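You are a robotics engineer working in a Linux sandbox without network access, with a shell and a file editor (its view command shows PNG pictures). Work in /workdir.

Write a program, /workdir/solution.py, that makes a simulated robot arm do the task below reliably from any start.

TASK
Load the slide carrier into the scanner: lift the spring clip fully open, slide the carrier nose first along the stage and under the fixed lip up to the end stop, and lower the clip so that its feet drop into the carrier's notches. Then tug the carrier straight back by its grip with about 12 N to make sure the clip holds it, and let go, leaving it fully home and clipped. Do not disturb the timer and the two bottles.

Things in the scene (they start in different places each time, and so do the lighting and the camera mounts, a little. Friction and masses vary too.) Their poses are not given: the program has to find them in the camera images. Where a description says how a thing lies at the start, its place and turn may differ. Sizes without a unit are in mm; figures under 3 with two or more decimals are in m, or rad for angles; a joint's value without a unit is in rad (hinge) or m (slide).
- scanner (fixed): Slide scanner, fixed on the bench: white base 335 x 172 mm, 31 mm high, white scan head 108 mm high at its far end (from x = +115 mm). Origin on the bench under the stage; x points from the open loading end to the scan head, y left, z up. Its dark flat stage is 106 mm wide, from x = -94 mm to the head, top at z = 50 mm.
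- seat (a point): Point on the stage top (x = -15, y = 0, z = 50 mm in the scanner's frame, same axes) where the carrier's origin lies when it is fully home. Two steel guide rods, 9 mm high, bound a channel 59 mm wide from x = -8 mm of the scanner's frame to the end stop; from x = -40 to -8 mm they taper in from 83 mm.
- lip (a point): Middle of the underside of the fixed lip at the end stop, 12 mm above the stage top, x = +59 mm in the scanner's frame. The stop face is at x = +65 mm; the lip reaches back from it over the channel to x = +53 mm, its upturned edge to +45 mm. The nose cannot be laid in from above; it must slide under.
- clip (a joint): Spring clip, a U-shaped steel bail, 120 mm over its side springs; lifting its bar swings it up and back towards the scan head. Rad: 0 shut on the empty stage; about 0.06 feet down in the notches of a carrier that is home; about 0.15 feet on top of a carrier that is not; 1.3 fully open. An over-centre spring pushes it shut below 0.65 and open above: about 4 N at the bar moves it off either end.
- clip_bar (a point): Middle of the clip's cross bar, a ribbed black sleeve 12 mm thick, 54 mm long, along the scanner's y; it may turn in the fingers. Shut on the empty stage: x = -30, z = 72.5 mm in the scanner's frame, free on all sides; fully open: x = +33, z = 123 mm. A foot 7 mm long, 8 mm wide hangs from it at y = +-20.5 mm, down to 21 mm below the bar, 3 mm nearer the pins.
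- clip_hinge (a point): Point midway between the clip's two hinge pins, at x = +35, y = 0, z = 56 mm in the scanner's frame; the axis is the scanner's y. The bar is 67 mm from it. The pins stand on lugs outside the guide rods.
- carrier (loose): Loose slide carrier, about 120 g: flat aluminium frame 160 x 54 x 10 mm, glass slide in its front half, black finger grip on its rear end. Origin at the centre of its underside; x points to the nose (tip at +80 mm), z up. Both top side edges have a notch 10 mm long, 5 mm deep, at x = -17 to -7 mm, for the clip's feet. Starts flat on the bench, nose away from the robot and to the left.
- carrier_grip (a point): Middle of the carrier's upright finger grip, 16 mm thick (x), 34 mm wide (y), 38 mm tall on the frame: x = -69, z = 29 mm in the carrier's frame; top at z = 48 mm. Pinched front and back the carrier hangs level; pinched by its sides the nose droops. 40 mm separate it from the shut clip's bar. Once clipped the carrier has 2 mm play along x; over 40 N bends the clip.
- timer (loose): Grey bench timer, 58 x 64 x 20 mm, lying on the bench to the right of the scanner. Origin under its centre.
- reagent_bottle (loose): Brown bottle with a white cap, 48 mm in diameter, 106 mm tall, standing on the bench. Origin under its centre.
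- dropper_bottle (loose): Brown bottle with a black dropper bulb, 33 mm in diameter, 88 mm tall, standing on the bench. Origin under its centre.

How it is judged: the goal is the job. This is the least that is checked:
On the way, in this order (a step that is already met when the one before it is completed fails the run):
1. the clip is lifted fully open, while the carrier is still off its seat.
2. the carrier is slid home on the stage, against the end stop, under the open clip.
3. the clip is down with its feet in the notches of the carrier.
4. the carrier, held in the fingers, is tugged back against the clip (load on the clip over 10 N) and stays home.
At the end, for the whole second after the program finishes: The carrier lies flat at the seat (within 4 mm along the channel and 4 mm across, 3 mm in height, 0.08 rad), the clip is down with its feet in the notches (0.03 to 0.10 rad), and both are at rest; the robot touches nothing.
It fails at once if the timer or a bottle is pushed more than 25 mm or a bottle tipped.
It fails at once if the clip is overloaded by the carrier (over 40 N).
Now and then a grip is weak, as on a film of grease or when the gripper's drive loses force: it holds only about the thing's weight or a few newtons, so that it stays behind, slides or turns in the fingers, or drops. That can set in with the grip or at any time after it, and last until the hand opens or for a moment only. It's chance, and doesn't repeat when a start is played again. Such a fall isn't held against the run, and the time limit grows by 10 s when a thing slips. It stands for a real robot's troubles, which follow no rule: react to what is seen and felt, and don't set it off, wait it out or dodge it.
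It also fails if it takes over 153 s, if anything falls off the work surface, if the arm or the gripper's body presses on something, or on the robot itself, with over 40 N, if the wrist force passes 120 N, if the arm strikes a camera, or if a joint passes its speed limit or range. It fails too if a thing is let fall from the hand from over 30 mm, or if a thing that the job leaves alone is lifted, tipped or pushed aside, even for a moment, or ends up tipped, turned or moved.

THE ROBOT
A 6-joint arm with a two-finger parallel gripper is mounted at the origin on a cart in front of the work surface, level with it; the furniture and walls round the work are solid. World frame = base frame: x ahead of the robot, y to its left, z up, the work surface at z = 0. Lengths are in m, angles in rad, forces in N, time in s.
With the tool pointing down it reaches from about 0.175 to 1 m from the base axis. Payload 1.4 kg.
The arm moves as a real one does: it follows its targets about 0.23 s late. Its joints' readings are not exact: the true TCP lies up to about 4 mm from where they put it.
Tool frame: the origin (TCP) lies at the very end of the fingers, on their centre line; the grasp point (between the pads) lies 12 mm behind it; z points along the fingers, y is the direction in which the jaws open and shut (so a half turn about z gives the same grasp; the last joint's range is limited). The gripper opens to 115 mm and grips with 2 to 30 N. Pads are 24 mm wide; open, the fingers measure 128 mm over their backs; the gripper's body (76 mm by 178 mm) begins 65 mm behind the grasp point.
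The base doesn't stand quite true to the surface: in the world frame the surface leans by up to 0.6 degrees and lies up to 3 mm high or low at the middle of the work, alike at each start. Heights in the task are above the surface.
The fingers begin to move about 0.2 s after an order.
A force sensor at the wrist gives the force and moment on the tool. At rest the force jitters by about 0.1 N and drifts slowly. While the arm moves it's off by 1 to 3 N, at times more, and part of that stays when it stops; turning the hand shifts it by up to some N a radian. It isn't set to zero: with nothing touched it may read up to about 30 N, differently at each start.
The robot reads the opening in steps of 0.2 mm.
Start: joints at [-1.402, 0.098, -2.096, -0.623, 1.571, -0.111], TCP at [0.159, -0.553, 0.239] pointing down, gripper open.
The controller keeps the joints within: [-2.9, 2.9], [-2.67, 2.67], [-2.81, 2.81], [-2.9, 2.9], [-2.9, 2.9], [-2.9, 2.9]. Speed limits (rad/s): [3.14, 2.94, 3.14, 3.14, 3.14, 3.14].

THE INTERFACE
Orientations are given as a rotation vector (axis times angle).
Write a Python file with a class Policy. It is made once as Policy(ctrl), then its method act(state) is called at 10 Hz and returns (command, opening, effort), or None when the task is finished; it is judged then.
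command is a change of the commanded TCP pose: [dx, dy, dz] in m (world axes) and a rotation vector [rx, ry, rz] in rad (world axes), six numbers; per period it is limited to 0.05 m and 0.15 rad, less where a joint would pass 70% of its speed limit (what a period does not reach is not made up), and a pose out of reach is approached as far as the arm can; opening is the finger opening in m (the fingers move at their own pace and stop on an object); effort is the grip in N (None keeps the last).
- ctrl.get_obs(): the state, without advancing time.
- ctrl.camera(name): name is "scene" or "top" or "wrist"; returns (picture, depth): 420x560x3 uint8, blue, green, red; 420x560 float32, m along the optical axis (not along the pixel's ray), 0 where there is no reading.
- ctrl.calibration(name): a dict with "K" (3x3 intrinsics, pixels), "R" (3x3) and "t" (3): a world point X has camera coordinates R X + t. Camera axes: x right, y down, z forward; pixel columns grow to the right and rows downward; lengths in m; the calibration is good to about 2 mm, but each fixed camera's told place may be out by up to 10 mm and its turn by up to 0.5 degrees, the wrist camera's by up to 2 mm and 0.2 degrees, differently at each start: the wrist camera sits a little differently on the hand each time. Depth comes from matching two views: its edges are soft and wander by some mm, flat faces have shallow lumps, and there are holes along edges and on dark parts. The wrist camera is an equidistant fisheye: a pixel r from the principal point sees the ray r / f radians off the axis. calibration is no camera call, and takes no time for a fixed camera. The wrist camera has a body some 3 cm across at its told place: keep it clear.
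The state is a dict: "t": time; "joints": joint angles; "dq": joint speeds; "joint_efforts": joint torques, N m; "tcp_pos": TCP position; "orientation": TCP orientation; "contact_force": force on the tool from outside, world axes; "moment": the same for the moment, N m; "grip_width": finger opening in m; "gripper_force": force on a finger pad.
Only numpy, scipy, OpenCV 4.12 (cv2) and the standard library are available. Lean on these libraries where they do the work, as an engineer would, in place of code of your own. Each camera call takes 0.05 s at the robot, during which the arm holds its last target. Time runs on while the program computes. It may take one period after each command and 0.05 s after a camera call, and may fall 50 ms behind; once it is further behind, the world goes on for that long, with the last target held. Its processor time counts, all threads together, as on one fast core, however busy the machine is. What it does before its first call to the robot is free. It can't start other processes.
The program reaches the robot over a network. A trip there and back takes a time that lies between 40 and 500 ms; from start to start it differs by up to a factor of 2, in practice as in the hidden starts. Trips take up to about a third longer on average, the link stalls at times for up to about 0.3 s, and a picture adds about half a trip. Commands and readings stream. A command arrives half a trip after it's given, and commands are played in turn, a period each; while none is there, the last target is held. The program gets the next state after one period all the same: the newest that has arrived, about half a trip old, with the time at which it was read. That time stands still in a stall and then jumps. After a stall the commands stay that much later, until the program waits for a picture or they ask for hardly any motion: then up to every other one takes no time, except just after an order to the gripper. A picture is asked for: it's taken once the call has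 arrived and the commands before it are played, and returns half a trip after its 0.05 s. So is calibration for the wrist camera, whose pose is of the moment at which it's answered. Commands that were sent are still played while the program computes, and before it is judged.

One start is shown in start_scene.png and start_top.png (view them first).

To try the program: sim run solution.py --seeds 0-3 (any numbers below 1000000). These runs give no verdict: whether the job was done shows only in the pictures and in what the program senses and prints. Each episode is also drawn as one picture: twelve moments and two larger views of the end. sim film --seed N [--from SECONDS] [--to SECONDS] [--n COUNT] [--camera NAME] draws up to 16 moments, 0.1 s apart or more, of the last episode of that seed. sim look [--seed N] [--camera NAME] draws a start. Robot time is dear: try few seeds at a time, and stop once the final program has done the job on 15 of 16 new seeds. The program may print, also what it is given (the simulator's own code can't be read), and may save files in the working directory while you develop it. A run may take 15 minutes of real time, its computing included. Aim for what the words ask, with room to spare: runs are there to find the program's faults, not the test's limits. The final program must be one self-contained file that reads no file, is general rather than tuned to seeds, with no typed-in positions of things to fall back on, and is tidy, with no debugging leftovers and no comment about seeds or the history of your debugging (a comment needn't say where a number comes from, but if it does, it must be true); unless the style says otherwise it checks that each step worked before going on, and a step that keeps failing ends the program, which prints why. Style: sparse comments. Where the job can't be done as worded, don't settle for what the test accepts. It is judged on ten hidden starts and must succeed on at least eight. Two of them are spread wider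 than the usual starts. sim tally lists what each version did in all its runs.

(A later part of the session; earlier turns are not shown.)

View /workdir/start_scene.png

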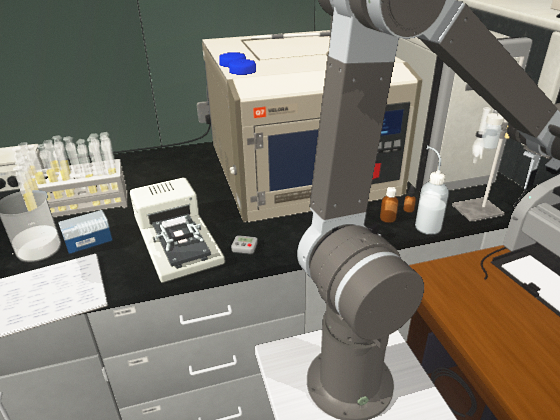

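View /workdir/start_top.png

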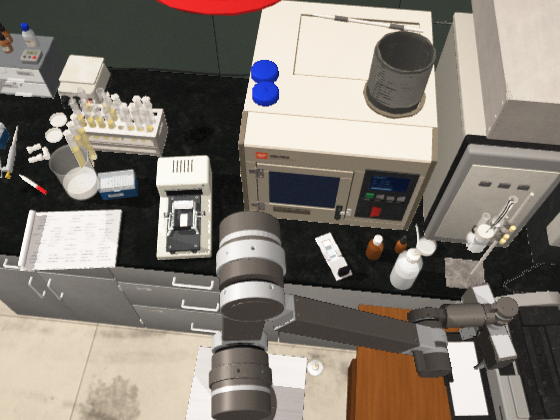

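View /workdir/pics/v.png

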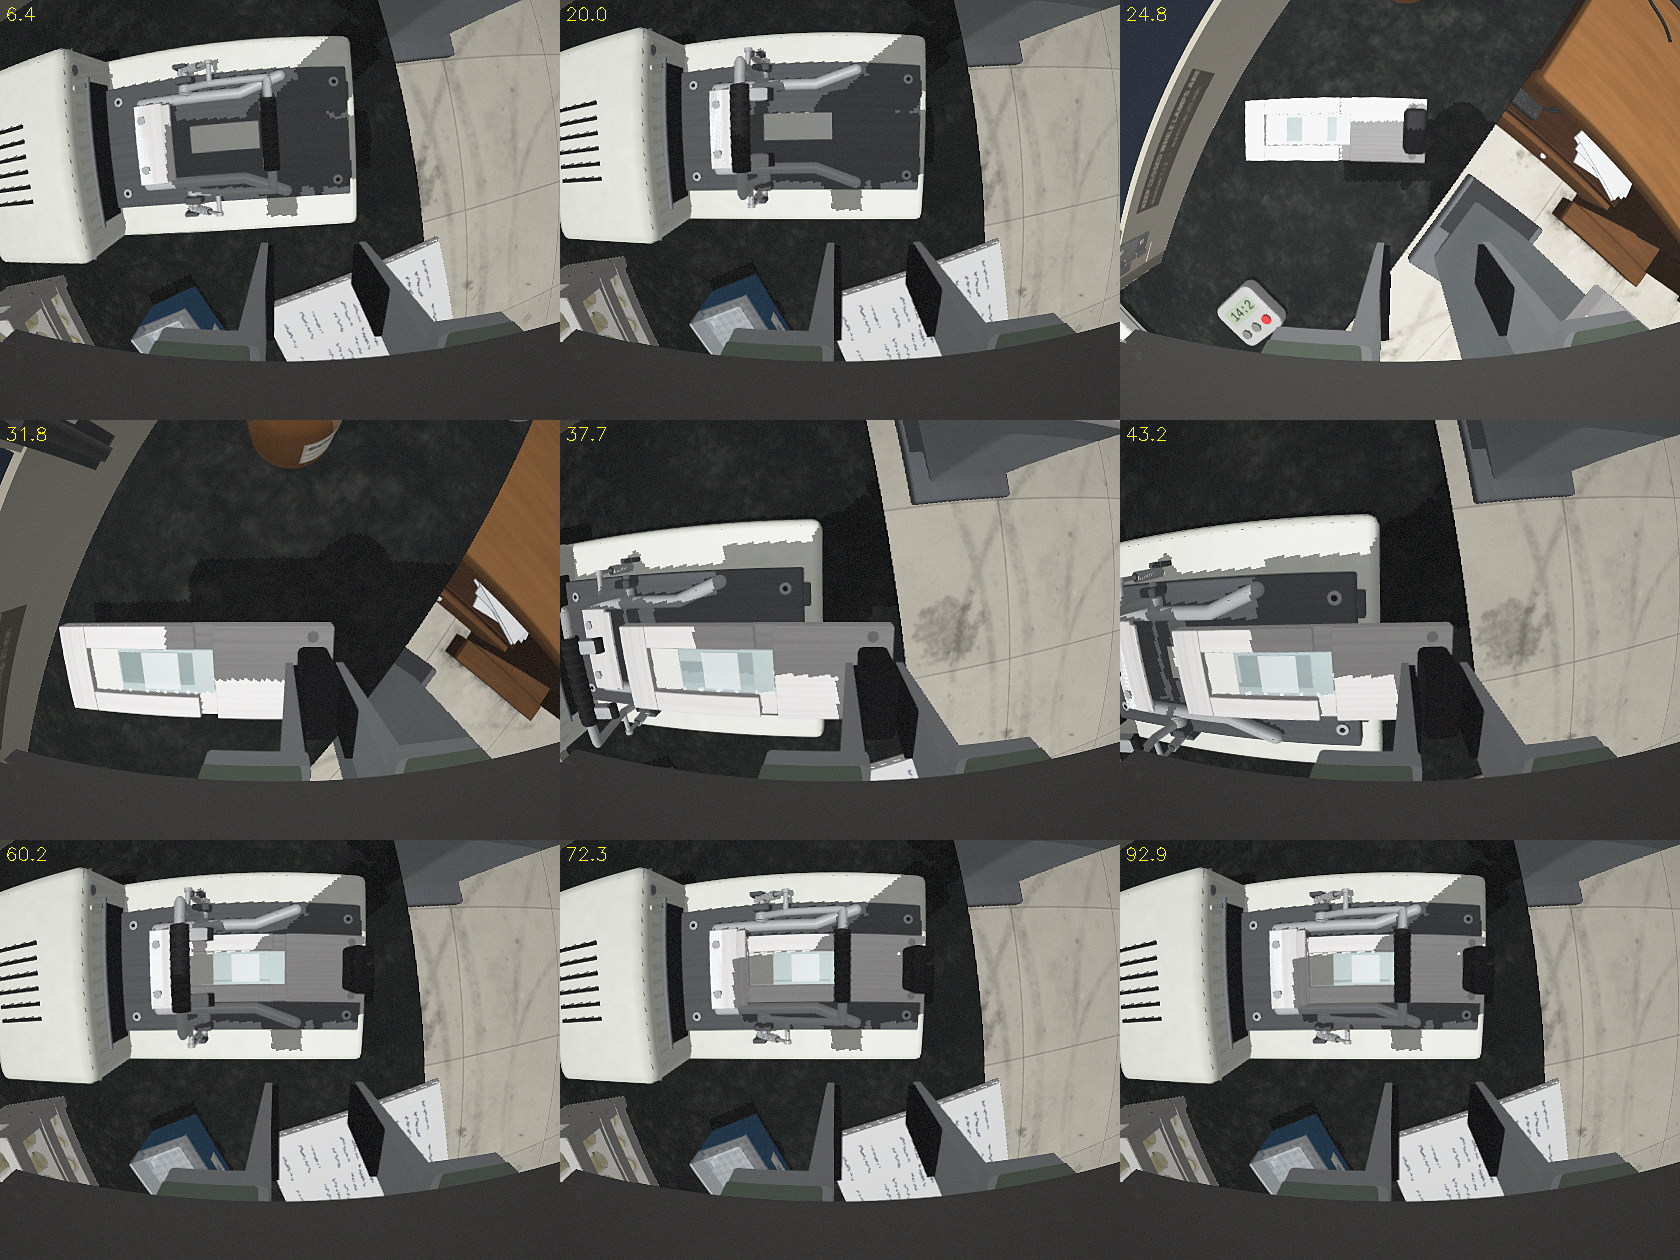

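```bash
cd /workdir; python3 - <<'E'
s=open('p1.py').read()
a=s.index('def edge_offsets');b=s.index('def bar_at')
s=s[:a]+'''def edge_offsets(view, T, face, reach):
    """Rows of (x, y, nx, ny, offset): where the face ends, measured outward from its edges."""
    height, _, edges = face
    eye = local(T, view.camera[:3, 3])
    steps = np.arange(-reach - 2, reach + 4, 0.25)
    rows = []
    for start, end, normal in edges:
        spots = np.linspace(start, end, int(np.hypot(*np.subtract(end, start)) / 2))
        xy = spots[:, None] + steps[:, None] * np.array(normal)
        rays = apply(T, np.dstack([xy, np.full(xy.shape[:2], height)]) * MM)
        drop = height - local(T, view.sample(rays))[..., 2]
        for spot, line in zip(spots, drop):
            starts = np.flatnonzero((abs(line[:-24]) < 2) & (line[7:-17] < 2) & (line[8:-16] >= 2))
            if len(starts) == 0:
                continue
            k = starts[0] + 7
            ramp = np.maximum.accumulate(line[k:k + 16])
            if ramp[-1] > 5:
                # Depth edges are blurred, so take the half-way point, allowing for a visible side wall.
                half = ramp[-1] / 2
                wall = max(0, (eye[:2] - spot) @ normal / (eye[2] - height + half))
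                rows.append((*spot, *normal, np.interp(half, ramp, steps[k:k + 16]) - wall * half))
    return np.reshape(rows, (-1, 5))


def refine(view, T, faces):
    """Fit a pose to a wrist view: height and tilt from the first face, the rest from all edges."""
    height, patches, _ = faces[0]
    spots = np.vstack([np.mgrid[x0:x1:2., y0:y1:2.].reshape(2, -1).T for x0, x1, y0, y1 in patches])
    spots = np.c_[spots, np.full(len(spots), height)] * MM
    for reach in (12, 6, 4):
        seen = local(T, view.sample(apply(T, spots)))
        seen = seen[abs(seen[:, 2] - height) < 3 * reach]
        if len(seen) < 0.25 * len(spots):
            return None
        plane, flat = fit_plane(seen, 1.2)
        T = onto_plane(T, plane, height)
        x, y, nx, ny, offset = np.vstack([edge_offsets(view, T, face, reach) for face in faces]).T
        if (ny != 0).sum() < 25 or (nx != 0).sum() < 6:
            return None
        A = np.c_[nx, ny, (x * ny - y * nx) / 100]
        fit = least_squares(lambda q: A @ q - offset, np.zeros(3), loss="soft_l1", f_scale=0.4)
        T = T @ pose((fit.x[0] * MM, fit.x[1] * MM, 0), (0, 0, fit.x[2] / 100))
    DEBUG.append(([(int(m.sum()),round(float(np.median(fit.fun[m])),2)) for m in (nx>0,nx<0,ny>0,ny<0) if m.any()], float(np.median(abs(fit.fun)).round(2)), round(float(flat.sum()) / len(spots),2)))
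    return T if np.median(abs(fit.fun)) < 1 and flat.sum() > 0.2 * len(spots) else None

DEBUG = []


'''+s[b:]
s=s.replace("finger = (abs(x) < 17) & (abs(abs(y) - opening / MM / 2 - 3) < 8) & (z < 4)","finger = (abs(x) < 16) & (abs(abs(y) - opening / MM / 2 - 4) < 6) & (z < 3)")
open('p1.py','w').write(s)
E
cat > t2.py <<'E'
from p1 import *
import pickle,sys
def sh(T): return None if T is None else ((T[:3,3]*1e3).round(1).tolist(),Rotation.from_matrix(T[:3,:3]).as_euler('xyz').round(4).tolist())
def load(n):
    d=pickle.load(open('data/%s.pkl'%n,'rb'));V=[]
    for n,(im,dep),st,c in d['views']:
        if n!='wrist': continue
        T=pose(st['tcp_pos'],st['orientation']);v=View(im,dep,d['K'],T@d['mount'],True);v.raw=v.valid.copy();v.mask_hand(T,st['grip_width']);v.tool=T;v.st=st;V.append(v)
    return d,V
HAND = np.array([[0, -1, 0, 0], [-1, 0, 0, 0], [0, 0, -1, 0], [0, 0, 0, 1.]])
if __name__=='__main__':
  d,V=load('r17797_128');S=d['S'];I=np.linalg.inv;CF=[CARRIER_FACE,GRIP_FACE]
  for i in (0,1,6,7,8): print(sh(I(S)@refine(V[i],S,[STAGE_FACE])),DEBUG[-1])
  S=refine(V[1],S,[STAGE_FACE])
  C=match_carrier(V[2],S,(.3,.7,-.4,.1),.004,np.arange(-1.6,2.4,.08),4);print(sh(refine(V[2],C,CF)),DEBUG[-1])
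  for i in (3,4):
    C=V[i].tool@HAND@shift(69,0,-18);print(sh(I(C)@refine(V[i],C,CF)),DEBUG[-1])
  print(sh(I(S)@refine(V[5],S@shift(-65,0,50),CF)),DEBUG[-1])
  for i in (6,7,8):
    print(sh(I(S)@refine(V[i],S@shift(-15,0,50),CF)),DEBUG[-1])
    C=match_carrier(V[i],S,window_round(S,.25),.004,np.arange(-1.6,2.4,.08),4);print('  m',None if C is None else sh(I(S)@C))
  for i in (0,1): print(refine(V[i],S@shift(-15,0,50),CF),match_carrier(V[i],S,window_round(S,.25),.004,np.arange(-1.6,2.4,.08),4))
  for v in V:
    x,y,z=local(v.tool,v.cloud[v.raw]).T;w=v.st['grip_width']*500
    m=(abs(x-12)<4)&(abs(abs(y)-w-4)<2.5)&(z>-55)&(z<-10);print(m.sum(),np.median(x[m]).round(2),np.median(x[m&(y>0)]).round(2),np.median(x[m&(y<0)]).round(2))
  L=d['log'];f=lambda a,b,k:np.mean([l[0][k] for l in L if a<l[0]['t']<b],0)
  print(f(31,31.9,'moment')-f(28.2,28.9,'moment'),f(31,31.9,'contact_force')-f(28.2,28.9,'contact_force'))
  P=V[2].cloud[V[2].valid]
  for z in np.arange(.02,.24,.02):
    m=(abs(P[:,2]-z)<.01)&(P[:,1]>-.2)&(P[:,1]<.2)&(P[:,0]>.5)
    if m.any():print(round(z,2),m.sum(),np.percentile(P[m,0],[.5,2,50]).round(3))
E
python3 t2.py
```

```text
([0.5, 0.0, 0.0], [0.0003, 0.0001, 0.0007]) ([(45, -0.07), (42, 0.66), (50, 0.55)], 0.45, 0.94)
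([0.4, -0.2, -0.1], [-0.0001, -0.0, -0.0011]) ([(46, 0.07), (52, 0.88), (52, 1.27)], 0.8, 0.92)
Traceback (most recent call last):
  File "/workdir/t2.py", line 13, in <module>
    for i in (0,1,6,7,8): print(sh(I(S)@refine(V[i],S,[STAGE_FACE])),DEBUG[-1])
                                   ~~~~^~~~~~~~~~~~~~~~~~~~~~~~~~~~
ValueError: matmul: Input operand 1 does not have enough dimensions (has 0, gufunc core with signature (n?,k),(k,m?)->(n?,m?) requires 1)
```

```bash
cd /workdir; cat > t3.py <<'E'
from t2 import *
d,V=load('r17797_128');S=d['S'];np.set_printoptions(precision=1,suppress=True,linewidth=220)
def prof(v,T,h,start,end,n):
    steps=np.arange(-4,4.1,.5);spots=np.linspace(start,end,30);xy=spots[:,None]+steps[:,None]*np.array(n)
    rays=apply(T,np.dstack([xy,np.full(xy.shape[:2],h)])*MM)
    drop=h-local(T,v.sample(rays))[...,2]
    p=local(v.camera,rays);r=np.hypot(p[...,0],p[...,1]);sc=v.K[0,0]*np.arctan2(r,p[...,2])/r
    g=map_coordinates(v.grey,[v.K[1,2]+sc*p[...,1],v.K[0,2]+sc*p[...,0]],order=1)
    print(n,np.nanmedian(drop,0),'\n       ',np.median(g,0).astype(int))
print(np.arange(-4,4.1,.5))
for i in (1,6):
  for e in STAGE_FACE[2]: prof(V[i],S,50,*e)
C=pose((.5017,-.1343,.0022),Rotation.from_euler('xyz',[0.0012, -0.0067, 0.5682]).as_rotvec())
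print('carrier')
for e in CARRIER_FACE[2]: prof(V[2],C,10,*e)
for e in GRIP_FACE[2]: prof(V[2],C,48,*e)
print('hand');C=V[3].tool@HAND@shift(69,0,-19.3)
for e in CARRIER_FACE[2]: prof(V[3],C,10,*e)
E
python3 t3.py 2>&1 | grep -v -i warn
```

```text
[-4.  -3.5 -3.  -2.5 -2.  -1.5 -1.  -0.5  0.   0.5  1.   1.5  2.   2.5  3.   3.5  4. ]
(0, 1) [ 0.  -0.1  0.2  0.8  3.1  6.4 12.2 16.1 18.1 18.6 18.9 18.9 18.9 19.  19.  19.1 19.1] 
        [ 99  96  97  92  76  71 127 182 239 243 241 239 238 238 238 238 238]
(0, -1) [ 0.  -0.1  0.1  0.6  1.9  4.6 10.1 15.  17.8 18.7 18.8 18.8 18.9 18.8 19.  19.1 19. ] 
        [ 76  87  96  84  76  64  76 101 133 180 231 234 233 232 232 232 233]
(0, 1) [ 0.1  0.1  0.3  0.4  2.   4.4  9.2 14.4 17.1 18.6 18.9 19.  18.9 19.  19.1 18.8 18.7] 
        [ 93  91  88  86  82  85 124 175 220 244 237 234 233 232 232 232 232]
(0, -1) [-0.  -0.1  0.4  0.5  1.3  3.5  7.8 12.6 16.3 18.1 18.8 19.  19.  18.9 19.  19.2 19.1] 
        [ 92  92  92  90  88  80  90 141 209 239 237 234 233 232 231 231 231]
(-1, 0) [ 0.3  0.1  0.1  0.2  0.8  2.5  6.  10.2 13.7 16.9 18.7 19.6 20.1 21.3 23.4 29.7 36.4] 
        [ 55  56  56  55  54  53  74 109 131 136 135 135 134 135 133 110  74]
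(0, 1) [ 0.1  0.1  0.4  0.8  2.9  7.  12.4 16.3 18.6 18.8 19.1 19.1 19.1 19.  19.2 19.3 19.1] 
        [ 97  96  94  93  74  80 127 179 236 242 240 238 236 236 236 237 237]
(0, -1) [ 0.2  0.   0.1  0.4  1.1  3.6  8.3 13.2 17.1 18.3 18.8 19.1 19.  18.9 18.8 18.8 19. ] 
        [ 75  85  94  82  74  62  75  98 131 180 232 232 231 231 231 230 231]
(0, 1) [-0.  -0.1  0.2  0.7  2.2  4.2  8.8 14.3 16.8 18.5 18.7 18.9 18.9 18.8 18.7 18.8 18.8] 
        [ 92  90  88  85  80  84 122 172 218 242 236 232 231 231 231 231 231]
(0, -1) [ 0.  -0.1  0.1  0.5  1.4  3.2  6.6 11.  15.1 17.7 18.6 18.9 19.1 19.1 19.1 18.9 18.9] 
        [ 91  91  91  90  86  79  88 139 205 238 236 232 231 230 230 230 230]
(-1, 0) [ -8.7  -8.7  -8.4  -9.5  -9.2  -8.6 -10.3 -10.2 -10.2  -8.7  -8.6  -7.1  -4.8   0.9   6.6   6.  -32.9] 
        [ 53  54  54  52  51  49  47  48  65  95 124 128 127 129 120  99  54]
carrier
(0, 1) [ 0.1  0.1 -0.  -0.1  0.1  0.6  1.4  3.5  5.6  7.9  9.2 10.  10.1 10.2 10.  10.  10.1] 
        [182 182 181 181 182 186 182 157 110  59  33  31  34  36  36  37  37]
(0, -1) [ 0.1  0.   0.   0.   0.3  0.8  1.6  3.2  5.1  7.2  9.3  9.7 10.  10.   9.9 10.  10.2] 
        [247 247 247 248 250 253 254 203 113  37  40  50  54  54  55  55  55]
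(0, 1) [ 0.2  0.1  0.1  0.1  0.3  0.9  2.2  4.5  7.5  8.8  9.5  9.8 10.  10.1 10.1 10.1 10. ] 
        [247 247 247 248 249 251 254 237 198  98  31  42  50  51  52  52  52]
(0, -1) [-0.   0.1  0.1  0.1  0.3  0.7  1.6  4.1  6.9  8.4  9.5  9.9 10.1  9.9  9.8 10.   9.9] 
        [247 247 247 248 251 253 254 204 100  39  38  48  51  53  52  52  53]
(1, 0) [ 0.1  0.2  0.2  0.5  1.1  2.8  5.   7.   8.4  9.3  9.7  9.9  9.9  9.9 10.  10.  10. ] 
        [247 248 249 252 254 240 211 114  27  31  41  44  47  46  47  46  47]
(-1, 0) [ 0.2  0.3  0.4  0.5  1.2  4.1 11.  25.6 39.4 45.6 47.3 47.8 47.9 47.8 48.  47.9 47.7] 
        [45 45 42 41 40 40 40 39 39 39 39 39 37 38 37 36 36]
(1, 0) [ 0.3  0.6  0.6  0.5  0.7  1.   1.7  2.8  6.5 13.9 24.1 32.5 36.5 38.  37.9 38.1 38.1] 
        [ 44  45  45  45  45  44  39  37  35  31  98 174 190 190 186 186 186]
hand
(0, 1) [-0.2 -0.1  0.1  0.   0.1  0.6  3.4 10.2 22.9 34.1 38.7 39.2 39.6 39.8 39.6 39.4 39.4] 
        [237 236 235 234 236 243 227 155  71  30  32  37  38  39  38  37  38]
(0, -1) [ 0.1  0.   0.3  0.3  0.1  0.2  0.2  0.6  1.5  3.3  5.5 10.9 23.4 35.7 39.2 39.5 39.5] 
        [142 140 140 139 138 138 142 141 133 130 129 133  87  15  26  28  28]
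(0, 1) [ 0.   0.  -0.  -0.1  0.1  0.6  3.9 10.9 24.5 34.6 37.9 39.2 39.5 39.6 39.7 39.6 39.6] 
        [237 238 239 239 239 243 240 200 101  31  34  41  43  43  41  42  43]
(0, -1) [ 0.  -0.1 -0.  -0.  -0.1 -0.   0.1  0.4  1.3  3.   5.5 11.6 24.1 36.5 39.2 39.5 39.7] 
        [236 237 238 238 238 240 242 204 146 119 128 117  74  24  26  31  31]
(1, 0) [ 0.   0.8  2.8  7.1 15.5 26.2 33.2 37.2 38.9 39.5 39.6 39.8 39.5 39.3 39.4 39.7 39.5] 
        [234 240 247 228 124  50  24  31  35  37  37  37  37  38  38  39  39]
```

```bash
cd /workdir; python3 - <<'E'
s=open('p1.py').read()
s=s.replace('''                half = ramp[-1] / 2
                wall = max(0, (eye[:2] - spot) @ normal / (eye[2] - height + half))
                rows.append((*spot, *normal, np.interp(half, ramp, steps[k:k + 16]) - wall * half))
''','''                wall = max(0, (eye[:2] - spot) @ normal / (eye[2] - height))
                half = min(ramp[-1] / 2, 4 if wall > 0.1 else np.inf)
                rows.append((*spot, *normal, np.interp(half, ramp, steps[k:k + 16]) - wall * half))
''').replace("((80, -22), (80, 22), (1, 0))","((79, -22), (79, 22), (1, 0))")
s=s.replace('''(x * ny - y * nx) / 100]
        fit = least_squares(lambda q: A @ q - offset, np.zeros(3),''','''(x * ny - y * nx) / 100, np.ones(len(x))]
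        fit = least_squares(lambda q: np.r_[A @ q - offset, q[3]], np.zeros(4),''').replace("fit.fun[m]","fit.fun[:-1][m]")
open('p1.py','w').write(s)
E
sed -i 's/for i in (0,1,6,7,8)/for i in (0,1)/' t2.py; python3 t2.py
```

```text
([-0.1, -0.0, -0.0], [-0.0001, -0.0, 0.0002]) ([(45, -0.04), (44, 0.02), (51, 0.11)], 0.28, 0.92)
([-0.7, -0.1, -0.0], [-0.0012, 0.0002, 0.0002]) ([(46, 0.09), (51, 0.02), (50, 0.1)], 0.23, 0.92)
([502.0, -134.2, 2.2], [0.0029, -0.0067, 0.5695]) ([(33, -0.09), (5, -0.08), (52, 0.05), (62, -0.01)], 0.28, 0.97)
([-0.7, 0.0, -1.3], [-0.0017, -0.0011, 0.0]) ([(10, -0.09), (27, -0.0), (44, 0.02)], 0.16, 0.96)
([-0.6, 0.1, -1.4], [-0.0009, -0.0012, -0.0004]) ([(12, 0.01), (27, 0.02), (49, -0.01)], 0.16, 0.97)
([-64.8, 0.2, 51.8], [-0.001, -0.0651, 0.0015]) ([(20, 0.01), (46, 0.06), (52, -0.01)], 0.19, 0.93)
([-13.4, 1.0, 50.0], [0.0013, -0.0016, 0.0011]) ([(2, 0.52), (6, 0.13), (42, -0.02), (46, -0.0)], 0.25, 0.71)
  m ([-20.3, 1.0, 48.6], [-0.0121, 0.0328, 0.009])
([-13.9, 1.0, 49.9], [0.003, -0.0002, 0.0012]) ([(7, 0.17), (4, 0.35), (52, -0.08), (52, -0.01)], 0.28, 0.8)
  m ([-20.3, 1.1, 49.0], [0.0064, 0.026, 0.0092])
([-14.1, 2.0, 49.9], [0.0001, 0.0008, 0.0082]) ([(6, 0.22), (3, 0.57), (29, -0.08), (54, -0.0)], 0.26, 0.79)
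  m ([-28.8, 3.7, 49.4], [0.0012, 0.0194, 0.0092])
None [[-0.48745884 -0.87307773 -0.01091628  0.38765465]
 [ 0.87313556 -0.48747596 -0.00121316  0.50990218]
 [-0.00426224 -0.01012276  0.99993968  0.0045746 ]
 [ 0.          0.          0.          1.        ]]
None [[ 0.5062032   0.8623577  -0.0098753   0.38764424]
 [-0.86240732  0.50621182 -0.00179059  0.52190796]
 [ 0.00345487  0.00942293  0.99994963  0.00464868]
 [ 0.          0.          0.          1.        ]]
1199 11.11 10.87 11.25
1197 11.15 10.99 11.28
1256 11.17 10.97 11.28
1225 11.24 11.16 11.3
1211 11.27 11.12 11.39
1246 11.29 11.21 11.34
1202 11.17 10.97 11.3
1195 11.16 10.9 11.37
1186 11.12 10.91 11.3
[-0.02174431  0.02840613 -0.00319122] [ 0.09586048 -0.20641737 -0.70119951]
0.02 5359 [0.5   0.502 0.559]
0.04 2608 [0.596 0.596 0.598]
0.06 2717 [0.591 0.592 0.594]
0.08 4083 [0.589 0.59  0.593]
0.1 5979 [0.589 0.59  0.594]
0.12 3771 [0.596 0.596 0.598]
0.14 2884 [0.596 0.596 0.598]
0.16 1546 [0.595 0.596 0.598]
0.18 147 [0.595 0.596 0.597]
```

```bash
cd /workdir; python3 - <<'E'
s=open('p1.py').read()
s=s.replace("int(np.hypot(*np.subtract(end, start)) / 2))","int(np.hypot(*np.subtract(end, start)) / (2 if normal[1] else 1)))")
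s=s.replace("((79, -22), (79, 22), (1, 0))])","((79, -22), (79, 22), (1, 0)),\n                 ((-80, 19), (-80, 25), (-1, 0)), ((-80, -25), (-80, -19), (-1, 0))])")
s=s.replace("from scipy.ndimage import map_coordinates, uniform_filter1d","from scipy.ndimage import map_coordinates").replace("Rotation, Slerp","Rotation")
s=s.replace("import cv2\n","from collections import Counter, deque\n\nimport cv2\n",1)
s=s.replace("CLIP_OPEN, CLIP_LATCHED = 1.3, 0.06\nGRIP_X, GRIP_THICK, BAR_THICK = -69, 16, 12\n","GRIP_X, GRIP_THICK = -69, 16\n")
s=s.replace('''

class Failure''','''
# The tool pointing down in a thing's frame, jaws along its x, camera on its right.
HAND = np.array([[0, -1, 0, 0], [-1, 0, 0, 0], [0, 0, -1, 0], [0, 0, 0, 1.]])
REACH = (0.2, 1.0, -0.8, 0.8)  # m, the region searched in the fixed cameras
LOOK_Z, CARRY_Z = 155, 88      # mm above the bench: fingertips when looking, carrier when carried
GRASP_Z, CAGE = 18, 21         # mm: fingertips above the carrier's underside; loose opening round its grip
TUG = 12.5                     # N
STIFFNESS = 11                 # N/mm, a little over the arm's own
LAG = 1.2                      # s from a command until its whole effect is reported
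TRIES = 4


class Failure''',1)
s=s.replace('''def yaw_of(T):''','''def hand_at(T, x, y, z):
    return T @ shift(x, y, z) @ HAND


def difference(A, B):
    """Offset in mm and rotation vector of the frame B in the frame A."""
    return local(A, B[:3, 3]), rotvec_of(inv(A) @ B)


def yaw_of(T):''').replace("import numpy as np\n","import numpy as np\nfrom numpy.linalg import inv, norm\n",1)
s=s.replace('''def inside(''','''def level(T, z):
    return pose((*T[:2, 3], z), (0, 0, yaw_of(T)))


def inside(''',1).replace('''    level = pose((*scanner[:2, 3], 0), (0, 0, yaw_of(scanner)))
    p = local(level, points)''','''    p = local(level(scanner, 0), points)''')
s=s.replace('''def bar_at(''','''def fit_carrier(view, guess):
    """The carrier's pose near a guess, or None unless its grip stands where it should."""
    T = None if guess is None else refine(view, guess, [CARRIER_FACE, GRIP_FACE])
    if T is None:
        return None
    p = local(T, view.cloud[view.valid])
    return T if (inside(p, (-78, -60, -19, 19)) & (abs(p[:, 2] - 40) < 11)).sum() > 30 else None


def bar_at(''',1)
open('p1.py','w').write(s)
E
cat > p2.py <<'E'


def camera_pose(calibration):
    T = np.eye(4)
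    T[:3, :3], T[:3, 3] = calibration["R"], calibration["t"]
    return inv(T)


class Arm:
    """Motion and sensing. Methods that take time are generators of commands."""

    def __init__(self, ctrl):
        self.ctrl = ctrl
        self.state = ctrl.get_obs()
        self.forces = deque(maxlen=3)
        self.target = self.tool()
        self.opening, self.effort = 36, 10
        calibration = ctrl.calibration("wrist")
        self.wrist_K, self.mount = calibration["K"], inv(self.tool()) @ camera_pose(calibration)

    def tool(self):
        return pose(self.state["tcp_pos"], self.state["orientation"])

    def width(self):
        return self.state["grip_width"] / MM

    def command(self, T):
        change = np.r_[T[:3, 3] - self.target[:3, 3], rotvec_of(T @ inv(self.target))]
        self.target = T
        return change, self.opening * MM, self.effort

    def move(self, *waypoints, speed, ease=4, abort=lambda: False):
        """Follow waypoints at `speed` mm/s, smoothed over `ease` periods."""
        poses = np.array([self.target, *waypoints])
        turns = Rotation.from_matrix(poses[:, :3, :3])
        seconds = np.maximum(norm(np.diff(poses[:, :3, 3], axis=0), axis=1) / MM / speed,
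                             (turns[1:] * turns[:-1].inv()).magnitude() / 0.9)
        knots = np.r_[0, np.cumsum(seconds * 10 + 1e-6)]
        coords = np.c_[poses[:, :3, 3], (turns * turns[0].inv()).as_rotvec()]
        ticks = np.arange(1 - ease, np.ceil(knots[-1]) + ease)
        track = np.column_stack([np.interp(ticks, knots, c) for c in coords.T])
        for row in np.lib.stride_tricks.sliding_window_view(track, ease, axis=0).mean(-1)[1:]:
            if abort():
                return
            yield self.command(pose(row[:3], (Rotation.from_rotvec(row[3:]) * turns[0]).as_rotvec()))

    def hold(self, seconds, until=lambda: False):
        yield self.command(self.target)
        end = self.state["t"] + seconds - 0.1
        while self.state["t"] < end and not until():
            yield self.command(self.target)

    def settle(self):
        yield from self.hold(LAG + 0.3, lambda: norm(local(self.target, self.state["tcp_pos"])) < 1)

    def open(self, opening, effort=10):
        self.opening, self.effort = opening, effort
        yield from self.hold(2, lambda: abs(self.width() - opening) < 2)

    def pinch(self, effort):
        self.opening, self.effort = 0, effort
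        yield from self.hold(1.8, lambda: self.state["gripper_force"] > effort / 2)
        yield from self.hold(0.3)

    def rise(self, z):
        T = self.target.copy()
        T[2, 3] = max(z, T[2, 3])
        yield from self.move(T, speed=150, ease=3)

    def fixed_view(self, name):
        picture, depth = self.ctrl.camera(name)
        calibration = self.ctrl.calibration(name)
        return View(picture, depth, calibration["K"], camera_pose(calibration), False)

    def wrist_view(self):
        yield from self.settle()
        picture, depth = self.ctrl.camera("wrist")
        self.state = self.ctrl.get_obs()
        view = View(picture, depth, self.wrist_K, self.tool() @ self.mount, True)
        view.mask_hand(self.tool(), self.width())
        return view

    def camera_over(self, T, x):
        hand = hand_at(T, x, 0, LOOK_Z)
        hand[:3, 3] -= hand[:3, :2] @ self.mount[:2, 3]
        return hand


class Policy(Arm):
    def __init__(self, ctrl):
        super().__init__(ctrl)
        self.scanner = None
        self.angle = None    # the clip's angle as last seen
        self.carrier = None  # the carrier's pose as last seen on the scanner
        self.guess = None    # where the carrier was last left
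        self.home = self.tugged = False
        self.steps = self.run()

    def act(self, state):
        self.state = state
        self.forces.append(state["contact_force"])
        try:
            return next(self.steps, None)
        except Failure as reason:
            print("Stopped:", reason)
            return None

    def run(self):
        yield from self.find_scanner()
        tries = Counter()
        while step := self.next_step():
            name = step.__name__.replace("_", " ")
            tries[name] += 1
            if tries[name] > TRIES:
                raise Failure(f"'{name}' did not work in {TRIES} tries")
            print(f"{self.state['t']:.0f} s: {name}")
            yield from step()
        print("Done: the carrier is home and clipped, and it held the tug.")

    def next_step(self):
        seated = self.in_channel() and abs(local(self.scanner, self.carrier[:3, 3])[0] - SEAT[0]) < 4
        if seated and 0.02 < self.angle < 0.1:
            if not self.tugged:
                return self.tug
            return None if self.home else self.slide_home
        if self.angle < 1.22:
            return self.open_clip
        if not self.in_channel():
            return self.fetch_carrier
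        return self.lower_clip if seated and self.home else self.slide_home

    def in_channel(self):
        if self.carrier is None:
            return False
        offset, turn = difference(self.scanner @ shift(*SEAT), self.carrier)
        return (offset[0] > -40 and abs(offset[1]) < 7 and abs(offset[2]) < 2.5
                and norm(turn[:2]) < 0.04 and abs(turn[2]) < 0.1)

    def force(self):
        return np.mean(self.forces, axis=0) @ self.scanner[:3, :3]

    def tool_x(self):
        return local(self.scanner, self.state["tcp_pos"])[0]

    # Looking

    def find_scanner(self):
        for name in ("scene", "top"):
            rough = match_scanner(self.fixed_view(name), REACH, 0.008, np.arange(-1, 1.01, 0.07))
            if rough is not None:
                break
        else:
            raise Failure("the scanner is not in the fixed cameras' pictures")
        goal = self.camera_over(rough, -25)
        # Swing round close to the base, clear of the things on the bench.
        bearings = np.linspace(*[np.arctan2(T[1, 3], T[0, 3]) for T in (self.target, goal)], 7)
        turn = rotvec_of(goal @ inv(self.target))
        arc = [pose((0.37 * np.cos(b), 0.37 * np.sin(b), self.target[2, 3]),
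                    rotvec_of(pose(rotvec=turn * k / 6) @ self.target)) for k, b in enumerate(bearings)]
        yield from self.move(*arc[1:-1], goal, speed=400, ease=5)
        for _ in range(TRIES):
            view = yield from self.wrist_view()
            T = match_scanner(view, window_round(rough, 0.3), 0.005, yaw_of(rough) + np.arange(-0.21, 0.22, 0.03))
            if T is not None:
                T[2, 3] = np.median((view.cloud[view.valid][:, 2])[
                    inside(local(T, view.cloud[view.valid]), STAGE_FACE[1][0])]) - STAGE_Z * MM
                self.scanner = refine(view, T, [STAGE_FACE])
            self.angle = None if self.scanner is None else clip_angle(view, self.scanner)
            if self.angle is not None:
                self.centre_on_fingers(view)
                return
        raise Failure("the wrist camera cannot make out the scanner's stage and clip")

    def centre_on_fingers(self, view):
        pass

    def shift_camera(self, x=0, y=0):
        """Correct the wrist camera's mount, and the scanner pose that rests on it, in tool axes."""
        self.mount = shift(x, y) @ self.mount
        self.scanner = self.scanner @ shift(-y, -x)

    def look_from(self, goal):
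        """Rise, cross no further out than the nearer end of the trip, and take a wrist picture."""
        if norm(goal[:3, 3] - self.target[:3, 3]) > 0.005:
            yield from self.rise(self.scanner[2, 3] + LOOK_Z * MM)
            route = [self.target.copy(), goal.copy()]
            route[0][0, 3] = route[1][0, 3] = min(self.target[0, 3], goal[0, 3])
            far = abs(goal[1, 3] - self.target[1, 3]) > 0.15
            yield from self.move(*(route if far else []), goal, speed=300 if far else 200)
        return (yield from self.wrist_view())

    def inspect(self, expected):
        """Read the clip's angle and, if the carrier is expected on the stage, its pose."""
        for _ in range(3):
            view = yield from self.look_from(self.camera_over(self.scanner, -25))
            self.angle, self.carrier = clip_angle(view, self.scanner), fit_carrier(view, expected)
            if self.angle is not None and (expected is None or self.carrier is not None):
                return
        if self.angle is None:
            raise Failure("the clip's bar cannot be seen")
        self.guess = expected

    def find_carrier(self):
        """Look where the carrier was last left, then where the fixed cameras show it."""
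        for name in (None, "top", "scene"):
            if name:
                parked = self.camera_over(self.scanner, -25)
                if norm(parked[:3, 3] - self.target[:3, 3]) > 0.005:
                    yield from self.look_from(parked)
                self.guess = match_carrier(self.fixed_view(name), self.scanner, REACH, 0.006,
                                           np.arange(-0.7, 2, 0.1), -15)
            for _ in range(2):
                if self.guess is None:
                    break
                spot = level(self.guess, self.scanner[2, 3])
                view = yield from self.look_from(self.camera_over(spot, -55))
                self.guess = match_carrier(view, self.scanner, window_round(spot, 0.22), 0.004,
                                           np.arange(-0.8, 2.4, 0.07), 4)
                found = fit_carrier(view, self.guess)
                if found is not None:
                    self.guess = found
                    return found, view
        raise Failure("the carrier cannot be found lying upright")

    # The clip

    def bar_hand(self, angle, depth):
        return hand_at(self.scanner, *(bar_at(angle) - (0, 0, depth)))

    def holds_bar(self):
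        return abs(self.width() - 2 * BAR_RADIUS) < 2.5

    def pinch_bar(self, angle, depth):
        self.opening = 34
        yield from self.move(self.bar_hand(angle, -27), speed=200)
        yield from self.move(self.bar_hand(angle, depth), speed=60)
        yield from self.settle()
        yield from self.pinch(10)

    def swing(self, angles, depths, speed):
        path = [self.bar_hand(*at) for at in np.linspace(*zip(angles, depths), 16)]
        yield from self.move(*path, speed=speed, abort=lambda: self.width() < BAR_RADIUS)
        yield from self.settle()

    def open_clip(self):
        self.home = self.tugged = False
        start = self.angle if self.angle > 0.02 else 0
        yield from self.pinch_bar(start, 8)
        if start == 0 and self.width() > BAR_RADIUS:
            # The shut bar is rigid along x, so where it draws the hand shows the camera's error.
            error = self.tool_x() - bar_at(0)[0]
            error += np.sign(error) * np.clip(self.width() / 2 - BAR_RADIUS, 0, 3)
            self.shift_camera(y=-error)
        if self.width() > BAR_RADIUS:
            # The turning bar rolls up one pad, so the fingers are let sink round it.
            yield from self.swing((start, 1.27), (8, 14), 40)
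        yield from self.open(34)
        yield from self.inspect(self.carrier)

    def lower_clip(self):
        yield from self.pinch_bar(1.3, 13)
        # Check the hold half-way: empty fingers must not come down on top of the bar.
        for angles, speed in (((1.3, 0.42), 45), ((0.42, 0.09), 25)):
            if self.holds_bar():
                yield from self.swing(angles, (13, 13), speed)
        yield from self.open(34)
        yield from self.inspect(self.carrier)

    # The carrier

    def holds_grip(self, tolerance=1.5):
        return abs(self.width() - GRIP_THICK) < tolerance

    def reach_grip(self, carrier):
        goal = hand_at(carrier, GRIP_X, 0, GRASP_Z)
        offset, turn = difference(goal, self.target)
        if abs(offset[1]) > 3 or abs(offset[0]) > 10 or offset[2] < -20 or norm(turn) > 0.06:
            yield from self.open(36)
            yield from self.rise(apply(goal, np.array([0, 0, -50 * MM]))[2])
            yield from self.move(goal @ shift(z=-50), speed=200)
        yield from self.move(goal, speed=70)
        yield from self.settle()

    def carrier_in_hand(self, held):
        """The carrier's pose in the tool frame, or None."""
        view = yield from self.wrist_view()
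        seen = refine(view, self.tool() @ held, [CARRIER_FACE]) if self.holds_grip(6) else None
        return None if seen is None else inv(self.tool()) @ seen

    def carry_route(self, start, view):
        """Carrier poses from the pick to over the stage, keeping the nose short of anything tall."""
        S = self.scanner
        side = np.clip(local(S, start[:3, 3])[1], -55, 55)
        p = view.cloud[view.valid] - (0, 0, S[2, 3])
        tall = inside(p, (start[0, 3], 2, start[1, 3], S[1, 3] - 0.13)) & (abs(p[:, 2] - 0.095) < 0.03)
        limit = apply(S, np.array([12, side, 0]) * MM)[0]
        if tall.sum() > 200:
            limit = min(limit, np.percentile(p[tall, 0], 2) - 0.025)
        entry = S @ shift(-68, side, CARRY_Z)
        route = []
        for xy_yaw in np.linspace(*[(*T[:2, 3], yaw_of(T)) for T in (start, entry)], 7):
            T = pose((*xy_yaw[:2], entry[2, 3]), (0, 0, xy_yaw[2]))
            nose = apply(T, np.array([[80, 27, 0], [80, -27, 0]]) * MM)[:, 0].max()
            T[0, 3] -= max(0, nose - limit)
            route.append(T)
        return route + [S @ shift(-65, 0, CARRY_Z), S @ shift(-60, 0, STAGE_Z + 27)]

    def fetch_carrier(self):
        self.carrier, self.home = None, False
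        start, view = yield from self.find_carrier()
        self.carrier = start
        if self.in_channel():
            return
        self.carrier = None
        if start[2, 2] < np.cos(0.6):
            raise Failure("the carrier lies too tilted to pick up")
        route = self.carry_route(start, view)

        yield from self.reach_grip(start)
        yield from self.pinch(25)
        grasp, held = self.target, inv(hand_at(np.eye(4), GRIP_X, 0, GRASP_Z))
        yield from self.rise(grasp[2, 3] + 22 * MM)
        seen = yield from self.carrier_in_hand(held)
        offset, turn = difference(held, held if seen is None else seen)
        if seen is None or norm(offset[1:]) > 5 or norm(turn) > 0.05 or not self.holds_grip():
            print("The carrier is not held firmly; putting it back.")
            if self.width() > GRIP_THICK / 2:
                self.effort = 6
                yield from self.move(grasp @ shift(z=-3), speed=30)
            yield from self.open(36)
            return

        yield from self.rise(route[0][2, 3] + 5 * MM)
        yield from self.move(*[T @ inv(held) for T in route], speed=170, ease=5,
                             abort=lambda: self.width() < GRIP_THICK / 2)
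        self.guess = self.tool() @ held
        if self.width() > GRIP_THICK / 2:
            seen = yield from self.carrier_in_hand(seen)
            self.guess = self.tool() @ held
        if self.width() < GRIP_THICK / 2:
            print("The carrier dropped from the fingers.")
            self.opening = 36
            return
        yield from self.set_down(held, seen)

    def set_down(self, held, seen):
        """Lay the carrier in the channel and slide it in until its weight is well over the stage."""
        if seen is not None and norm(difference(held, seen)[1]) < 0.25:
            held = seen
        S = self.scanner
        self.effort = 8
        yield from self.move(S @ shift(-60, 0, STAGE_Z + 10) @ inv(held), speed=50, ease=3)
        yield from self.move(S @ shift(-60, 0, STAGE_Z + 0.3) @ inv(held), speed=15, ease=3)
        self.guess = S @ shift(-38, 0, STAGE_Z)
        yield from self.move(self.guess @ shift(z=0.3) @ inv(held), speed=25)
        yield from self.settle()
        yield from self.open(CAGE)
        view = yield from self.wrist_view()
        self.carrier = refine(view, self.guess, [CARRIER_FACE])
        if not self.in_channel():
            print("The carrier does not lie flat in the channel.")
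            yield from self.open(36)

    def slide_home(self):
        yield from self.reach_grip(self.carrier)
        yield from self.push_to_stop()

    def push_to_stop(self):
        """Push with the fingers loose round the grip, so that stage and rods guide the carrier."""
        S, grip_home = self.scanner, SEAT[0] + GRIP_X
        y = local(S, self.target[:3, 3])[1]
        yield from self.open(CAGE, effort=6)
        yield from self.hold(0.4)
        rest = self.force()
        touch = grip_home + (CAGE - GRIP_THICK) / 2
        yield from self.move(hand_at(S, touch - 2, y / 2, STAGE_Z + GRASP_Z), speed=20)
        for beyond in (1.3, 2.3, 3.3):
            yield from self.move(hand_at(S, touch + beyond, y / 2, STAGE_Z + GRASP_Z), speed=6, ease=1)
            yield from self.hold(LAG)
            push = (rest - self.force())[0]
            short = grip_home - (self.tool_x() - (self.width() - GRIP_THICK) / 2)
            if push > 6 and short < 0.6:
                break
        self.home = push > 6 and abs(short) < 1.3
        print(f"Pushed with {push:.1f} N, {short:.1f} mm short of the stop.")
        yield from self.open(36)
        yield from self.inspect(S @ shift(*SEAT) @ shift(-short))

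    def tug(self):
        self.home = False
        y = local(self.scanner, apply(self.carrier, np.array([GRIP_X * MM, 0, 0])))[1]
        yield from self.reach_grip(self.scanner @ shift(*SEAT) @ shift(y=y))
        yield from self.hold(0.6)
        rest, grasp = self.force(), self.target
        yield from self.pinch(25)
        step = 1.7
        for _ in range(8):
            yield from self.move(self.target @ shift(y=step), speed=6, ease=1)
            yield from self.hold(LAG)
            pull, _, press = self.force() - rest
            travel = SEAT[0] + GRIP_X - self.tool_x()
            if not self.holds_grip() or travel > 3.5:
                break
            # Friction on the stage takes part of the pull, the more the harder the carrier bears on it.
            lacking = TUG + np.clip(0.4 * (press + 5), 0, 2.5) - pull
            if lacking < 0.5:
                self.tugged = True
                break
            step = np.clip(lacking / STIFFNESS, 0.15, 0.9)
        print(f"Tugged with {pull:.1f} N; the hand moved {travel:.1f} mm, opening {self.width():.1f} mm.")
        yield from self.move(grasp @ shift(y=max(travel, 0)), speed=10, ease=1)
        yield from self.push_to_stop()
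E
sed -i 's/abs(abs(y) - opening \/ MM \/ 2 - 4)/abs(abs(y) - opening \/ 2 - 4)/' p1.py
cat > devtail.py <<'E'

import pickle, os, time, traceback
def sh(T): return None if T is None else ((T[:3,3]*1e3).round(1).tolist(),Rotation.from_matrix(T[:3,:3]).as_euler('xyz').round(3).tolist())
_Base=Policy
class Policy(_Base):
    def __init__(s,ctrl):
        s.log=[];s.views=[];s.name='r%d_%d'%(time.time()%1e5,os.getpid()%1000)
        cam=ctrl.camera
        class C:
            get_obs=staticmethod(ctrl.get_obs);calibration=staticmethod(ctrl.calibration)
            def camera(_,n):
                r=cam(n);s.views.append((n,r,ctrl.get_obs(),None if n=='wrist' else ctrl.calibration(n)));return r
        super().__init__(C())
    def centre_on_fingers(s,view):
        print('  scanner',sh(s.scanner),s.angle)
        n,(im,dep),st,c=s.views[-1];x,y,z=local(s.tool(),view.cloud[dep>0]).T;w=s.width()/2
        m=(abs(x-12)<4)&(abs(abs(y)-w-4)<2.5)&(z>-55)&(z<-10);print('  finger',m.sum(),np.median(x[m]).round(2))
        super().centre_on_fingers(view)
    def shift_camera(s,x=0,y=0):
        print('  shift',round(x,2),round(y,2));super().shift_camera(x,y)
    def inspect(s,e):
        yield from super().inspect(e);print('  seen',round(s.angle,3),None if s.carrier is None else (sh(inv(s.scanner)@s.carrier),DEBUG[-1]))
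    def find_carrier(s):
        r=yield from super().find_carrier();print('  carrier',sh(r[0]),DEBUG[-1]);return r
    def carrier_in_hand(s,h):
        r=yield from super().carrier_in_hand(h);print('  hand',None if r is None else sh(hand_at(np.eye(4),GRIP_X,0,GRASP_Z)@r));return r
    def set_down(s,h,e):
        yield from super().set_down(h,e);print('  down',None if s.carrier is None else sh(inv(s.scanner)@s.carrier))
    def act(s,st):
        try: r=super().act(st)
        except Exception: print(traceback.format_exc());r=None
        s.log.append((st,s.target,s.opening*MM,s.effort))
        if r is None or st['t']>150 and not getattr(s,'dumped',0):
            s.dumped=1
            pickle.dump(dict(log=s.log,views=s.views,S=getattr(s,'scanner',None),K=s.wrist_K,mount=s.mount),open('/workdir/data/%s.pkl'%s.name,'wb'));print(s.name)
        return r
E
sed -i "s/v.mask_hand(T,st\['grip_width'\])/v.mask_hand(T,st['grip_width']*1e3)/" t2.py; python3 t2.py | head -12
cat p1.py p2.py devtail.py > dev.py; sim run dev.py --seeds 1-3
```

```text
([-0.1, -0.0, -0.0], [-0.0, 0.0, 0.0006]) ([(89, -0.05), (44, 0.01), (52, 0.09)], 0.27, 0.93)
([-0.6, -0.1, -0.0], [-0.0012, 0.0001, -0.0001]) ([(92, 0.09), (50, 0.02), (50, 0.08)], 0.24, 0.92)
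([501.9, -134.2, 2.2], [0.0027, -0.0067, 0.5695]) ([(63, -0.09), (18, -0.38), (53, 0.08), (62, 0.04)], 0.29, 0.97)
([-0.8, 0.0, -1.3], [-0.0016, -0.0011, -0.0002]) ([(21, -0.17), (2, -0.22), (27, 0.02), (43, 0.01)], 0.19, 0.96)
([-0.6, 0.1, -1.4], [-0.0008, -0.0011, -0.0006]) ([(21, -0.05), (1, -0.3), (27, 0.03), (49, -0.0)], 0.17, 0.97)
([-64.8, 0.2, 51.8], [-0.0011, -0.065, 0.0017]) ([(41, -0.01), (3, 0.15), (46, 0.04), (52, -0.02)], 0.19, 0.93)
([-13.6, 1.0, 49.9], [0.0023, -0.0013, 0.0012]) ([(5, 0.22), (20, 0.22), (43, -0.04), (47, -0.02)], 0.27, 0.7)
  m ([-20.3, 1.0, 48.7], [-0.0049, 0.0327, 0.0093])
([-13.9, 1.0, 49.9], [0.0023, -0.0002, 0.0017]) ([(13, 0.13), (15, 0.3), (52, -0.07), (52, 0.01)], 0.29, 0.79)
  m ([-20.2, 1.1, 49.1], [0.0066, 0.0238, 0.0094])
([-14.1, 2.0, 49.9], [-0.0002, 0.0013, 0.0087]) ([(9, 0.26), (13, 0.15), (29, -0.1), (53, -0.02)], 0.26, 0.78)
  m ([-28.9, 3.7, 49.0], [0.001, 0.0294, 0.0094])
seed 1: ran (95.34 s, 1.09 s of it while the program computed)
  peaks (forces smoothed over 0.04 s; joint_speed as a share of its limit): {'wrist_N': 29.1, 'joint_speed': 0.36}
  printed:
      scanner ([555.2, 314.7, 2.9], [0.01, -0.007, 0.168]) -0.005000000000000025
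      finger 1193 11.13
    6 s: open clip
      shift 0 1.15
      seen 1.305 None
    17 s: fetch carrier
      carrier ([498.5, -53.5, 1.0], [0.004, -0.006, 0.542]) ([(55, 0.14), (26, 0.12), (63, -0.06), (59, -0.12)], 0.39, 0.96)
      hand None
    The carrier is not held firmly; putting it back.
    30 s: fetch carrier
      carrier ([500.8, -52.8, 1.0], [0.003, -0.007, 0.54]) ([(55, -0.16), (32, -0.32), (63, 0.06), (62, 0.09)], 0.33, 0.96)
      hand ([0.7, -0.6, -0.9], [-0.0, 0.002, 0.004])
      hand ([0.7, -0.6, -0.9], [-0.001, 0.001, 0.003])
      down ([-38.5, 0.0, 50.2], [-0.003, -0.001, -0.0])
    50 s: slide home
    Pushed with 12.1 N, 0.1 mm short of the stop.
      seen 1.305 (([-14.8, 0.2, 49.9], [-0.001, -0.001, -0.003]), ([(23, -0.04), (7, 0.41), (42, -0.01), (44, -0.01)], 0.2, 0.72))
    59 s: lower clip
      seen 0.05 (([-15.0, 0.2, 49.9], [-0.0, 0.001, -0.005]), ([(24, 0.18), (17, 0.65), (57, -0.02), (52, -0.0)], 0.31, 0.8))
    71 s: tug
    Tugged with 12.3 N; the hand moved 1.6 mm, opening 15.9 mm.
    Pushed with 11.9 N, 0.1 mm short of the stop.
      seen 0.05 (([-14.9, 0.4, 49.9], [-0.001, -0.001, -0.006]), ([(25, -0.0), (17, 0.03), (54, 0.03), (55, -0.01)], 0.21, 0.78))
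    Done: the carrier is home and clipped, and it held the tug.
    r18397_282
seed 2: ran (87.47 s, 0.82 s of it while the program computed)
  peaks (forces smoothed over 0.04 s; joint_speed as a share of its limit): {'wrist_N': 30.63, 'joint_speed': 0.41}
  printed:
      scanner ([535.8, 312.4, 1.7], [0.008, -0.003, -0.144]) -2.7755575615628914e-17
      finger 1265 10.35
    7 s: open clip
      shift 0 -1.13
      seen 1.305 None
    19 s: fetch carrier
      carrier ([499.3, -26.6, -0.1], [0.001, -0.004, 0.622]) ([(50, 0.02), (13, -0.19), (56, 0.0), (45, 0.07)], 0.34, 0.97)
      hand ([1.2, 0.4, -0.8], [-0.002, 0.002, -0.001])
      hand ([1.1, 0.4, -0.8], [-0.0, 0.001, -0.001])
      down ([-38.0, -0.0, 50.1], [0.002, 0.001, 0.0])
    43 s: slide home
    Pushed with 10.1 N, 0.2 mm short of the stop.
      seen 1.31 (([-14.9, -0.0, 49.9], [0.002, 0.001, -0.001]), ([(16, 0.02), (12, 0.17), (45, -0.08), (44, -0.01)], 0.32, 0.72))
    53 s: lower clip
      seen 0.05 (([-14.6, 0.1, 50.0], [0.001, 0.001, -0.0]), ([(17, 0.1), (15, 0.18), (50, -0.09), (53, -0.09)], 0.29, 0.8))
    66 s: tug
    Tugged with 12.0 N; the hand moved 1.6 mm, opening 15.9 mm.
    Pushed with 11.9 N, 0.2 mm short of the stop.
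      seen 0.055 (([-14.7, -0.1, 50.0], [0.0, 0.001, 0.001]), ([(17, 0.21), (18, 0.22), (53, -0.12), (55, -0.13)], 0.29, 0.77))
    Done: the carrier is home and clipped, and it held the tug.
    r18397_283
seed 3: ran (85.09 s, 0.82 s of it while the program computed)
  peaks (forces smoothed over 0.04 s; joint_speed as a share of its limit): {'wrist_N': 28.66, 'joint_speed': 0.38}
  printed:
      scanner ([588.0, 312.4, 3.5], [0.009, -0.007, 0.033]) -0.005000000000000025
      finger 1194 12.08
    6 s: open clip
      shift 0 -0.27
      seen 1.305 None
    19 s: fetch carrier
      carrier ([488.1, -161.2, 1.0], [0.004, -0.004, 0.767]) ([(48, -0.12), (29, -0.09), (54, 0.04), (58, 0.1)], 0.28, 0.97)
      hand ([0.6, 0.4, -1.0], [-0.001, 0.0, 0.001])
      hand ([0.5, 0.5, -1.0], [0.001, -0.0, -0.0])
      down ([-38.2, -0.4, 50.2], [0.001, 0.0, -0.0])
    42 s: slide home
    Pushed with 10.4 N, 0.0 mm short of the stop.
      seen 1.3 (([-14.7, 0.6, 49.9], [0.004, -0.001, -0.003]), ([(9, 0.15), (14, 0.12), (37, -0.03), (43, -0.02)], 0.27, 0.73))
    51 s: lower clip
      seen 0.05 (([-14.8, 0.5, 49.9], [-0.001, -0.0, -0.003]), ([(17, 0.03), (6, 0.2), (52, 0.02), (55, 0.01)], 0.32, 0.8))
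    64 s: tug
    Tugged with 12.5 N; the hand moved 1.5 mm, opening 15.9 mm.
    Pushed with 12.2 N, 0.0 mm short of the stop.
      seen 0.05 (([-14.6, 0.3, 49.9], [0.002, 0.0, -0.001]), ([(10, 0.25), (7, 0.47), (52, -0.09), (49, -0.06)], 0.24, 0.79))
    Done: the carrier is home and clipped, and it held the tug.
    r18397_284
seed 1 drawn, picture: /workdir/pics/film_11_1.png
seed 2 drawn, picture: /workdir/pics/film_11_2.png
seed 3 drawn, picture: /workdir/pics/film_11_3.png
3 run
```

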